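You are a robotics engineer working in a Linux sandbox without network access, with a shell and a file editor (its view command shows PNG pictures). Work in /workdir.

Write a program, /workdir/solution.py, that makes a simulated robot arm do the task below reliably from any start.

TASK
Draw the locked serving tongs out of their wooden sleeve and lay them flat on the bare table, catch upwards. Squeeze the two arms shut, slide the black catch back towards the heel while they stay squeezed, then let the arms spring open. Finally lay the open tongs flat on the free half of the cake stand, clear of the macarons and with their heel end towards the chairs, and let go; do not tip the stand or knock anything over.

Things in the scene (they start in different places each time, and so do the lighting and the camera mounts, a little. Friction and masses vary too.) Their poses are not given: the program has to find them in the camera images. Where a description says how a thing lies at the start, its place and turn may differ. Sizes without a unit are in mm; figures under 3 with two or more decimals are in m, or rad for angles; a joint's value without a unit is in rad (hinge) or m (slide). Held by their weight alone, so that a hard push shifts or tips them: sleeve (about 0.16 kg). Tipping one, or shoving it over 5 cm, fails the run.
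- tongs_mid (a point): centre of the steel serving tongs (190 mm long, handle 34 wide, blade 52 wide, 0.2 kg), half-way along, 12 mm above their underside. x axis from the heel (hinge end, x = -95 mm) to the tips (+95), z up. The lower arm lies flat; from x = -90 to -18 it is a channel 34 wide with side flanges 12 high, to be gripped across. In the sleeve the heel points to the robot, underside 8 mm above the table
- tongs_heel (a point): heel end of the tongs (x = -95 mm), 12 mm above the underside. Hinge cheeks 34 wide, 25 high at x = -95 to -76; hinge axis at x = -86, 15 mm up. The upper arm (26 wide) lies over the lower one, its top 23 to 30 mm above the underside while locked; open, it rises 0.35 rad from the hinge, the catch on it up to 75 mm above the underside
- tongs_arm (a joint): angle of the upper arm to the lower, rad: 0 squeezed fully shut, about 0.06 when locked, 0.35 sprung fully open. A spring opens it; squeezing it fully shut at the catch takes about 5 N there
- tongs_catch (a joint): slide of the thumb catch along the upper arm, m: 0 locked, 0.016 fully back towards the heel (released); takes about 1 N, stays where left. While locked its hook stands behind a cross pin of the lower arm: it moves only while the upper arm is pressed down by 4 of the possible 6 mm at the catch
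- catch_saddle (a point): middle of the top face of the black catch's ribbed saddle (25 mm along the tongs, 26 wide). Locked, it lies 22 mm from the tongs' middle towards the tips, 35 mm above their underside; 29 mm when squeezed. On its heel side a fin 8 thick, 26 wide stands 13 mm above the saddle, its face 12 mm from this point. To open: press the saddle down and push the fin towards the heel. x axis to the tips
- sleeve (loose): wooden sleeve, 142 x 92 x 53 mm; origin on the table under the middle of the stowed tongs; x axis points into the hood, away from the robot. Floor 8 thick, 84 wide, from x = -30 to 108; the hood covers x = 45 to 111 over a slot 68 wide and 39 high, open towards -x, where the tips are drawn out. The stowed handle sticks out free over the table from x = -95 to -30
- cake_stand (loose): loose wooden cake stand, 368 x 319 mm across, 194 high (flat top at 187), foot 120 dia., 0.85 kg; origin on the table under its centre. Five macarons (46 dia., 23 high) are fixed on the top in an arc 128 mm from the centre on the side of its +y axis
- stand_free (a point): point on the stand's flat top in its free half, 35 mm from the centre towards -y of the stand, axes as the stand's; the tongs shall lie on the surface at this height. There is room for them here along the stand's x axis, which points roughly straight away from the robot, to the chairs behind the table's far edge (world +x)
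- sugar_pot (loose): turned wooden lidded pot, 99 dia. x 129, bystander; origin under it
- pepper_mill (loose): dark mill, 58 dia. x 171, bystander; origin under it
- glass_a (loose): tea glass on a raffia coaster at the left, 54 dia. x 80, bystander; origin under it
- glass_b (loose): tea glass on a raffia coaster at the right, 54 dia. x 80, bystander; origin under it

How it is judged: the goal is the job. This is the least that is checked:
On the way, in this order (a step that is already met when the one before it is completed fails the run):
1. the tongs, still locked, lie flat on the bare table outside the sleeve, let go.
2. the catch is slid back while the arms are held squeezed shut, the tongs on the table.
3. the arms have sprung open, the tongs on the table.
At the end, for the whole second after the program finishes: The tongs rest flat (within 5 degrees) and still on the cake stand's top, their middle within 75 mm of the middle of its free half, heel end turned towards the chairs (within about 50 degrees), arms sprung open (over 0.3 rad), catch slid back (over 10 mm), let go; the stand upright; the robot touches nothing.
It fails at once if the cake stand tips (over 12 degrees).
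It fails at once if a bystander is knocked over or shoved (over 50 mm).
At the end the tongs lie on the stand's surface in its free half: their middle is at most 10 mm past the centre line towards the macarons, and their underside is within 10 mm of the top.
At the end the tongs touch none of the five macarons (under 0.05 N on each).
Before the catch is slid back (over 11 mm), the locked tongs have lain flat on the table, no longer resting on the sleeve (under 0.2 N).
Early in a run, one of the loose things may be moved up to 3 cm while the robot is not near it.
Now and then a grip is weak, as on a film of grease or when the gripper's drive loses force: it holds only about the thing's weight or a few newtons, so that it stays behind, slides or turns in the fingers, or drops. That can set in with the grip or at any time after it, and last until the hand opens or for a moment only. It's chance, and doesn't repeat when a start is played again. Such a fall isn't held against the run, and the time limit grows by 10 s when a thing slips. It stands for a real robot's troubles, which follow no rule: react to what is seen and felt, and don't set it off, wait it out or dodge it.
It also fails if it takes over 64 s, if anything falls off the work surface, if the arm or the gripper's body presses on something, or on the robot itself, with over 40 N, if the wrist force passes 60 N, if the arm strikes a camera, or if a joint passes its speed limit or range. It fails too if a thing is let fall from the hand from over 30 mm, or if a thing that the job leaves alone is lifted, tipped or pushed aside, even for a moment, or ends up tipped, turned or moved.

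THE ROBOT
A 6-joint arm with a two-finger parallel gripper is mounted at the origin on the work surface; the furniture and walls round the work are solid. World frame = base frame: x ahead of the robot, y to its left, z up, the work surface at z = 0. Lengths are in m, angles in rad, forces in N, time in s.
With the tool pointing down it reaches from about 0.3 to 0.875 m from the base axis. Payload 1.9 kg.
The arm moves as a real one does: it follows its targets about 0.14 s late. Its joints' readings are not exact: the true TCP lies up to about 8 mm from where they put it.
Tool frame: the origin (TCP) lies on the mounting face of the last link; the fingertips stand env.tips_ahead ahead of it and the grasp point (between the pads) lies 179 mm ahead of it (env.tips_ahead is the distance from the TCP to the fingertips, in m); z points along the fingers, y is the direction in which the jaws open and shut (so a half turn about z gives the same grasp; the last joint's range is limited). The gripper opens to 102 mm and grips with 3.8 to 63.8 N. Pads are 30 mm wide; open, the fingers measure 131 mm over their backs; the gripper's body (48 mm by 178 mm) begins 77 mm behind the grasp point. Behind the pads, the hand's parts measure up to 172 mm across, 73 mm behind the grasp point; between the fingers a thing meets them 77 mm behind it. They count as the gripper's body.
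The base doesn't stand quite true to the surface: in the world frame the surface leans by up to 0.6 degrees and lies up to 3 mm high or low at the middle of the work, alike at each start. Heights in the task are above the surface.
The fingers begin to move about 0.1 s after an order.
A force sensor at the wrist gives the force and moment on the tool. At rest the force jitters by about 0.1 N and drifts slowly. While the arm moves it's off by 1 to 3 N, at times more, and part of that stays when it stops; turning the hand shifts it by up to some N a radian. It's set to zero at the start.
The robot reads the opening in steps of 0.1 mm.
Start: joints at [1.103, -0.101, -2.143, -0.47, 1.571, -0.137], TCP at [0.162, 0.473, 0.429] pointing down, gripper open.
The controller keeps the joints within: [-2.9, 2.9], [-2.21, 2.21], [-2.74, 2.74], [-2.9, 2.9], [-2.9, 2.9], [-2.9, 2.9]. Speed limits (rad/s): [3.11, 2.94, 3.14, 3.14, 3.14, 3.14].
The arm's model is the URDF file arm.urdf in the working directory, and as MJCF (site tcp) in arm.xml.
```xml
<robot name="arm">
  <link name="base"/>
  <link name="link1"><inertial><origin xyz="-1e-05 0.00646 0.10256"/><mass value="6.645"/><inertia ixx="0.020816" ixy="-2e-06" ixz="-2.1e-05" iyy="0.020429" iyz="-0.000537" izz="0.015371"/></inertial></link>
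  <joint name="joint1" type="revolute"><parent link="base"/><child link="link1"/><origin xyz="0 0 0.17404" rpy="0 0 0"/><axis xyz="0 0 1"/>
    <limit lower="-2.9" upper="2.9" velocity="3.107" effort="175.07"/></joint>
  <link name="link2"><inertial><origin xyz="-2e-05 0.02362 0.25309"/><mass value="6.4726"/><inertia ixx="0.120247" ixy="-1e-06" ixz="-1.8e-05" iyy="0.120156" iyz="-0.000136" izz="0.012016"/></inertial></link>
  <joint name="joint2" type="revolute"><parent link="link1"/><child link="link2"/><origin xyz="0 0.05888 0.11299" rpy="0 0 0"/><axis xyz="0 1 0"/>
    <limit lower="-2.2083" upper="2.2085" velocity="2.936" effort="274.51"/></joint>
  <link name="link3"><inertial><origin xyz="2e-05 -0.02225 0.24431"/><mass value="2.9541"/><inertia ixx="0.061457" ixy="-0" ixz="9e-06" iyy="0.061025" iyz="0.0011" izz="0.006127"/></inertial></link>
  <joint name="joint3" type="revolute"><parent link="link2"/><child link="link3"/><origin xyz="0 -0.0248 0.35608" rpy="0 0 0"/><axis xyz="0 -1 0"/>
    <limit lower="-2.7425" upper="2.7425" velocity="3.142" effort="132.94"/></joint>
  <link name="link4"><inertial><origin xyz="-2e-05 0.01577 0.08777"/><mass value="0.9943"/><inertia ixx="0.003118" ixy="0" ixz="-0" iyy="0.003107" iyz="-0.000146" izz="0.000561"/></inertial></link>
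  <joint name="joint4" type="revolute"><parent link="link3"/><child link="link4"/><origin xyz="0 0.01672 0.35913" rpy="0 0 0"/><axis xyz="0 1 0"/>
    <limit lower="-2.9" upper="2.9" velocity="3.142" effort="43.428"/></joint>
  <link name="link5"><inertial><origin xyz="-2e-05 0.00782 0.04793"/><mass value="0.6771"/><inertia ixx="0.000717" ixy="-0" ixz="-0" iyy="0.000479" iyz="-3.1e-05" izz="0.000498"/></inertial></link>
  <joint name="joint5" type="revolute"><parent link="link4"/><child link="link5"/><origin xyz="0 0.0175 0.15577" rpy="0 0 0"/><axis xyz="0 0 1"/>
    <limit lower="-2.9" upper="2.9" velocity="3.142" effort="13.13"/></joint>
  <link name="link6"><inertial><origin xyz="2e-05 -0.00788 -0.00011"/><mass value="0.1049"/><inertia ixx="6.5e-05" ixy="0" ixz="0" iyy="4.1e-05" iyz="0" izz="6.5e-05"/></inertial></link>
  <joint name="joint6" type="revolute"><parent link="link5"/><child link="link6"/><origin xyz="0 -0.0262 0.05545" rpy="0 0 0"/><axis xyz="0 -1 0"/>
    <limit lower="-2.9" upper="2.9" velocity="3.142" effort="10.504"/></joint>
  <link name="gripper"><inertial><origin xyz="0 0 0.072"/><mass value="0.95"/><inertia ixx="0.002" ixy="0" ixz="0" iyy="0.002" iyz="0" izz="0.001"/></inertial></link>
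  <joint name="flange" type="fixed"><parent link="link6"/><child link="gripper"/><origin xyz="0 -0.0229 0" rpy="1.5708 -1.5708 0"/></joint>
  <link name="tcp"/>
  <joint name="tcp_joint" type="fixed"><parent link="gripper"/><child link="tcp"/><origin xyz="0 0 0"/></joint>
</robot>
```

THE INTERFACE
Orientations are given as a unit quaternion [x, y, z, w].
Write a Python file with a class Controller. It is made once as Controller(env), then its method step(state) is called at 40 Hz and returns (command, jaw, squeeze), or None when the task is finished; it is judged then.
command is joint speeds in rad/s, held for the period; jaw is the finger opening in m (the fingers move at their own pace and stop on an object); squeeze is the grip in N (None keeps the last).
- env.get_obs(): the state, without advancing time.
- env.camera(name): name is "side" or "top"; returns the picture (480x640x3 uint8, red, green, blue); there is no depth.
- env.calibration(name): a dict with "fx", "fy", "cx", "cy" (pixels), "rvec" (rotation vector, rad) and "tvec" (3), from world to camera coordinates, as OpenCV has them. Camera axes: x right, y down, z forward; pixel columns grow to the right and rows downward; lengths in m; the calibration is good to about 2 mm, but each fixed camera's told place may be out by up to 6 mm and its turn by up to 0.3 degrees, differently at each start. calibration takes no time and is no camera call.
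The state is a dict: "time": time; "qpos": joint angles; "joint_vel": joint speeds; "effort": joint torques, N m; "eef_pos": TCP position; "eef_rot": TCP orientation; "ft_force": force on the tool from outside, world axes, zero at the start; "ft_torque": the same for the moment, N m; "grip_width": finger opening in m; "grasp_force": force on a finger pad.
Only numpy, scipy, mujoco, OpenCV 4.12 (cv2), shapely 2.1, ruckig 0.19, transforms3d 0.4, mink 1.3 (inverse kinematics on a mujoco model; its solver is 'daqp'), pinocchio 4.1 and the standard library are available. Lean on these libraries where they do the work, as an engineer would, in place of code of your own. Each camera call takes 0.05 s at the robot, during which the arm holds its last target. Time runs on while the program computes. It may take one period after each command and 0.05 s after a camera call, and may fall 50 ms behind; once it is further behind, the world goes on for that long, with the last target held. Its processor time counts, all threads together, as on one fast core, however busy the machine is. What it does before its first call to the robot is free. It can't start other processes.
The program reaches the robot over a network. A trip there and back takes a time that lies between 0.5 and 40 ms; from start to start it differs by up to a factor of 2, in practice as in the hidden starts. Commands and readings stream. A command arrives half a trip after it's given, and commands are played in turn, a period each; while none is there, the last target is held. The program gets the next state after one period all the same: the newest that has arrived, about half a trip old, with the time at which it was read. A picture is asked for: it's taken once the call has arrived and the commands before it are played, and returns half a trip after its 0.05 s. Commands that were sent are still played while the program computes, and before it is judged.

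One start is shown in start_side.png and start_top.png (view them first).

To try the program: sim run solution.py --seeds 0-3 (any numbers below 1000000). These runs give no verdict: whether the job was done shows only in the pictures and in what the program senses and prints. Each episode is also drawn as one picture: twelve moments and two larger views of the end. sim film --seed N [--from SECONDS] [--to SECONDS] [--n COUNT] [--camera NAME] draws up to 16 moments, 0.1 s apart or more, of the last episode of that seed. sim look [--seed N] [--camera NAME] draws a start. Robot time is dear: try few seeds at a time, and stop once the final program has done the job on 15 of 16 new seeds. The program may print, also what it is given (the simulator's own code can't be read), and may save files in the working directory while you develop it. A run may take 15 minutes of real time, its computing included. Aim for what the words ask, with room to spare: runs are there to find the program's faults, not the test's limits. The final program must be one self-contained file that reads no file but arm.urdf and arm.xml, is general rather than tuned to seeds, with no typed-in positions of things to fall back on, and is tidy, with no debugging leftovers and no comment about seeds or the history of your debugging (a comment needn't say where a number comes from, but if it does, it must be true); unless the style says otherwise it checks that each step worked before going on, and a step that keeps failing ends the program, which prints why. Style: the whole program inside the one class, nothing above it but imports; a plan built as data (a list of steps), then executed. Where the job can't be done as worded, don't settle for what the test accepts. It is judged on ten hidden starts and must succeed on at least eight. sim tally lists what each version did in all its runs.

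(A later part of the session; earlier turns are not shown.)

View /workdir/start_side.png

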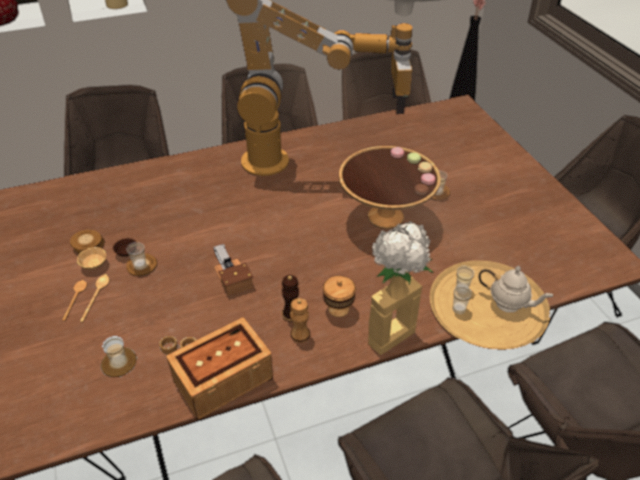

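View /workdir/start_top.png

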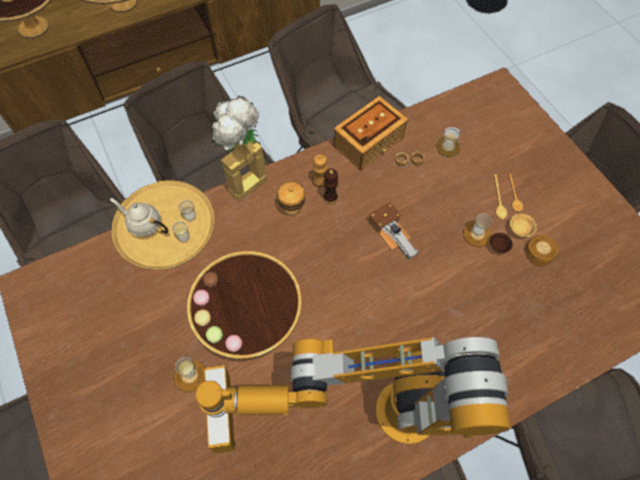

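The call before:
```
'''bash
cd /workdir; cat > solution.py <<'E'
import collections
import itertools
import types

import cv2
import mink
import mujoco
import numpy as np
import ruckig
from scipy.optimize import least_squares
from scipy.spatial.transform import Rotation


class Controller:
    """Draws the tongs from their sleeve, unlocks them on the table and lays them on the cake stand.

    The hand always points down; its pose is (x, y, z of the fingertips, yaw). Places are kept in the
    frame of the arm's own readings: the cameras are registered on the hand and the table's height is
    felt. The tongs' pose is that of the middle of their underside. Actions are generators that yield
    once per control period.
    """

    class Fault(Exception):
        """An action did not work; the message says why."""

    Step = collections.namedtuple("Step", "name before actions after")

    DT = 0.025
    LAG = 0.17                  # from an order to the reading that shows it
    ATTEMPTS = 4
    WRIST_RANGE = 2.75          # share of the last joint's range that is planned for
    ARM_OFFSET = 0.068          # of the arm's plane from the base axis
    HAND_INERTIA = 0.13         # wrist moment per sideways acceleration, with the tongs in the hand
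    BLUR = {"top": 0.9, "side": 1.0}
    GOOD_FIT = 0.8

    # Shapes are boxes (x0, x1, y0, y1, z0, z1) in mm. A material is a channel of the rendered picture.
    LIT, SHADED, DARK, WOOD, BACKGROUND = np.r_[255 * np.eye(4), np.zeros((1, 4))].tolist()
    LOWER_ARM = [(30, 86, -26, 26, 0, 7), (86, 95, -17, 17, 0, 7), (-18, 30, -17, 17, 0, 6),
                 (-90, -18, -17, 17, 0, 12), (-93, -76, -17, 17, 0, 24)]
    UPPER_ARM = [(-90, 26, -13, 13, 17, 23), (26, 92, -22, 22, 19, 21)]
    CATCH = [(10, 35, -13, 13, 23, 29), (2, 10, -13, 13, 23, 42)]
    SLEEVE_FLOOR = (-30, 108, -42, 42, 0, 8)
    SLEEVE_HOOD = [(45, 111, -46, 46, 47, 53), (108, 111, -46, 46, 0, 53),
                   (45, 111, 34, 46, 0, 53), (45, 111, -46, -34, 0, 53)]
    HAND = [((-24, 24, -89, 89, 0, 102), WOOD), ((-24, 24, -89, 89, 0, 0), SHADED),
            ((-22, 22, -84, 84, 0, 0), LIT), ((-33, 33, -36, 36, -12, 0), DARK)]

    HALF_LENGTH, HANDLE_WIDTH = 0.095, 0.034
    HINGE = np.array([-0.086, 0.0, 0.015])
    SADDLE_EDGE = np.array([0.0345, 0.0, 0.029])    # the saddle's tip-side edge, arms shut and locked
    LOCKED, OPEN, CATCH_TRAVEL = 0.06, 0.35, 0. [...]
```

View /workdir/z.png

```text
{'x': 0.6415, 'y': -0.2785, 'z': 0.008, 'yaw': 0.049, 'pitch': 0.0, 'arm': 0.06, 'catch': 0.0, 'score': 0.9525} -> [ 0.52   -0.28    0.049   1.5708] [1.5708 2.8532 2.8532]
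{'x': 0.5473, 'y': -0.2441, 'z': 0.008, 'yaw': -0.4933, 'pitch': 0.0, 'arm': 0.06, 'catch': 0.0, 'score': 0.9632} -> [ 0.43   -0.19   -0.4933  1.5708] [-1.5708 -0.0057  3.1359]
{'x': 0.5526, 'y': -0.2723, 'z': 0.008, 'yaw': 0.2569, 'pitch': 0.0, 'arm': 0.06, 'catch': 0.0, 'score': 0.9491} -> [ 0.43   -0.3     0.2569  1.5708] [-1.5708 -0.0583  3.0833]
{'x': 0.6003, 'y': -0.3458, 'z': 0.008, 'yaw': 0.2858, 'pitch': 0.0, 'arm': 0.06, 'catch': 0.0, 'score': 0.9464} -> [ 0.48   -0.3     0.2858  1.5708] [-1.5708  0.1181  3.2597]
{'x': 0.4971, 'y': -0.1441, 'z': 0.008, 'yaw': -0.1691, 'pitch': 0.0, 'arm': 0.06, 'catch': 0.0, 'score': 0.9574} -> [ 0.37   -0.13   -0.1691  1.5708] [1.5708 2.7416 2.7416]
{'x': 0.6551, 'y': -0.1631, 'z': 0.008, 'yaw': -0.2411, 'pitch': 0.0, 'arm': 0.06, 'catch': 0.0, 'score': 0.9546} -> [ 0.54   -0.13   -0.2411  1.5708] [-1.5708  0.0353  3.1769]
{'x': 0.5756, 'y': -0.2983, 'z': 0.008, 'yaw': -0.2291, 'pitch': 0.0, 'arm': 0.06, 'catch': 0.0, 'score': 0.9544} -> [ 0.46   -0.26   -0.2291  1.5708] [1.5708 2.7923 2.7923]
{'x': 0.4979, 'y': -0.2385, 'z': 0.008, 'yaw': -0.0258, 'pitch': 0.0, 'arm': 0.06, 'catch': 0.0, 'score': 0.9367} -> [ 0.37   -0.24   -0.0258  1.5708] [-1.5708  0.4     3.5416]
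{'x': 0.6246, 'y': -0.189, 'z': 0.008, 'yaw': 0.0936, 'pitch': 0.0, 'arm': 0.06, 'catch': 0.0, 'score': 0.9518} -> [ 0.51   -0.23    0.0936  1.5708] [-1.5708  0.0796  3.2212]
{'x': 0.5292, 'y': -0.2916, 'z': 0.008, 'yaw': 0.1933, 'pitch': 0.0, 'arm': 0.06, 'catch': 0.0, 'score': 0.9426} -> [ 0.41   -0.27    0.1933  1.5708] [-1.5708  0.4     3.5416]
{'x': 0.4313, 'y': -0.3015, 'z': 0.008, 'yaw': -0.6446, 'pitch': 0.0, 'arm': 0.06, 'catch': 0.0, 'score': 0.9522} -> [ 0.31   -0.24   -0.6446  1.5708] [-1.5708  0.1077  3.2493]
{'x': 0.5548, 'y': -0.1145, 'z': 0.008, 'yaw': 0.1501, 'pitch': 0.0, 'arm': 0.06, 'catch': 0.0, 'score': 0.956} -> [ 0.43   -0.16    0.1501  1.5708] [-1.5708 -0.1907  2.9509]
```

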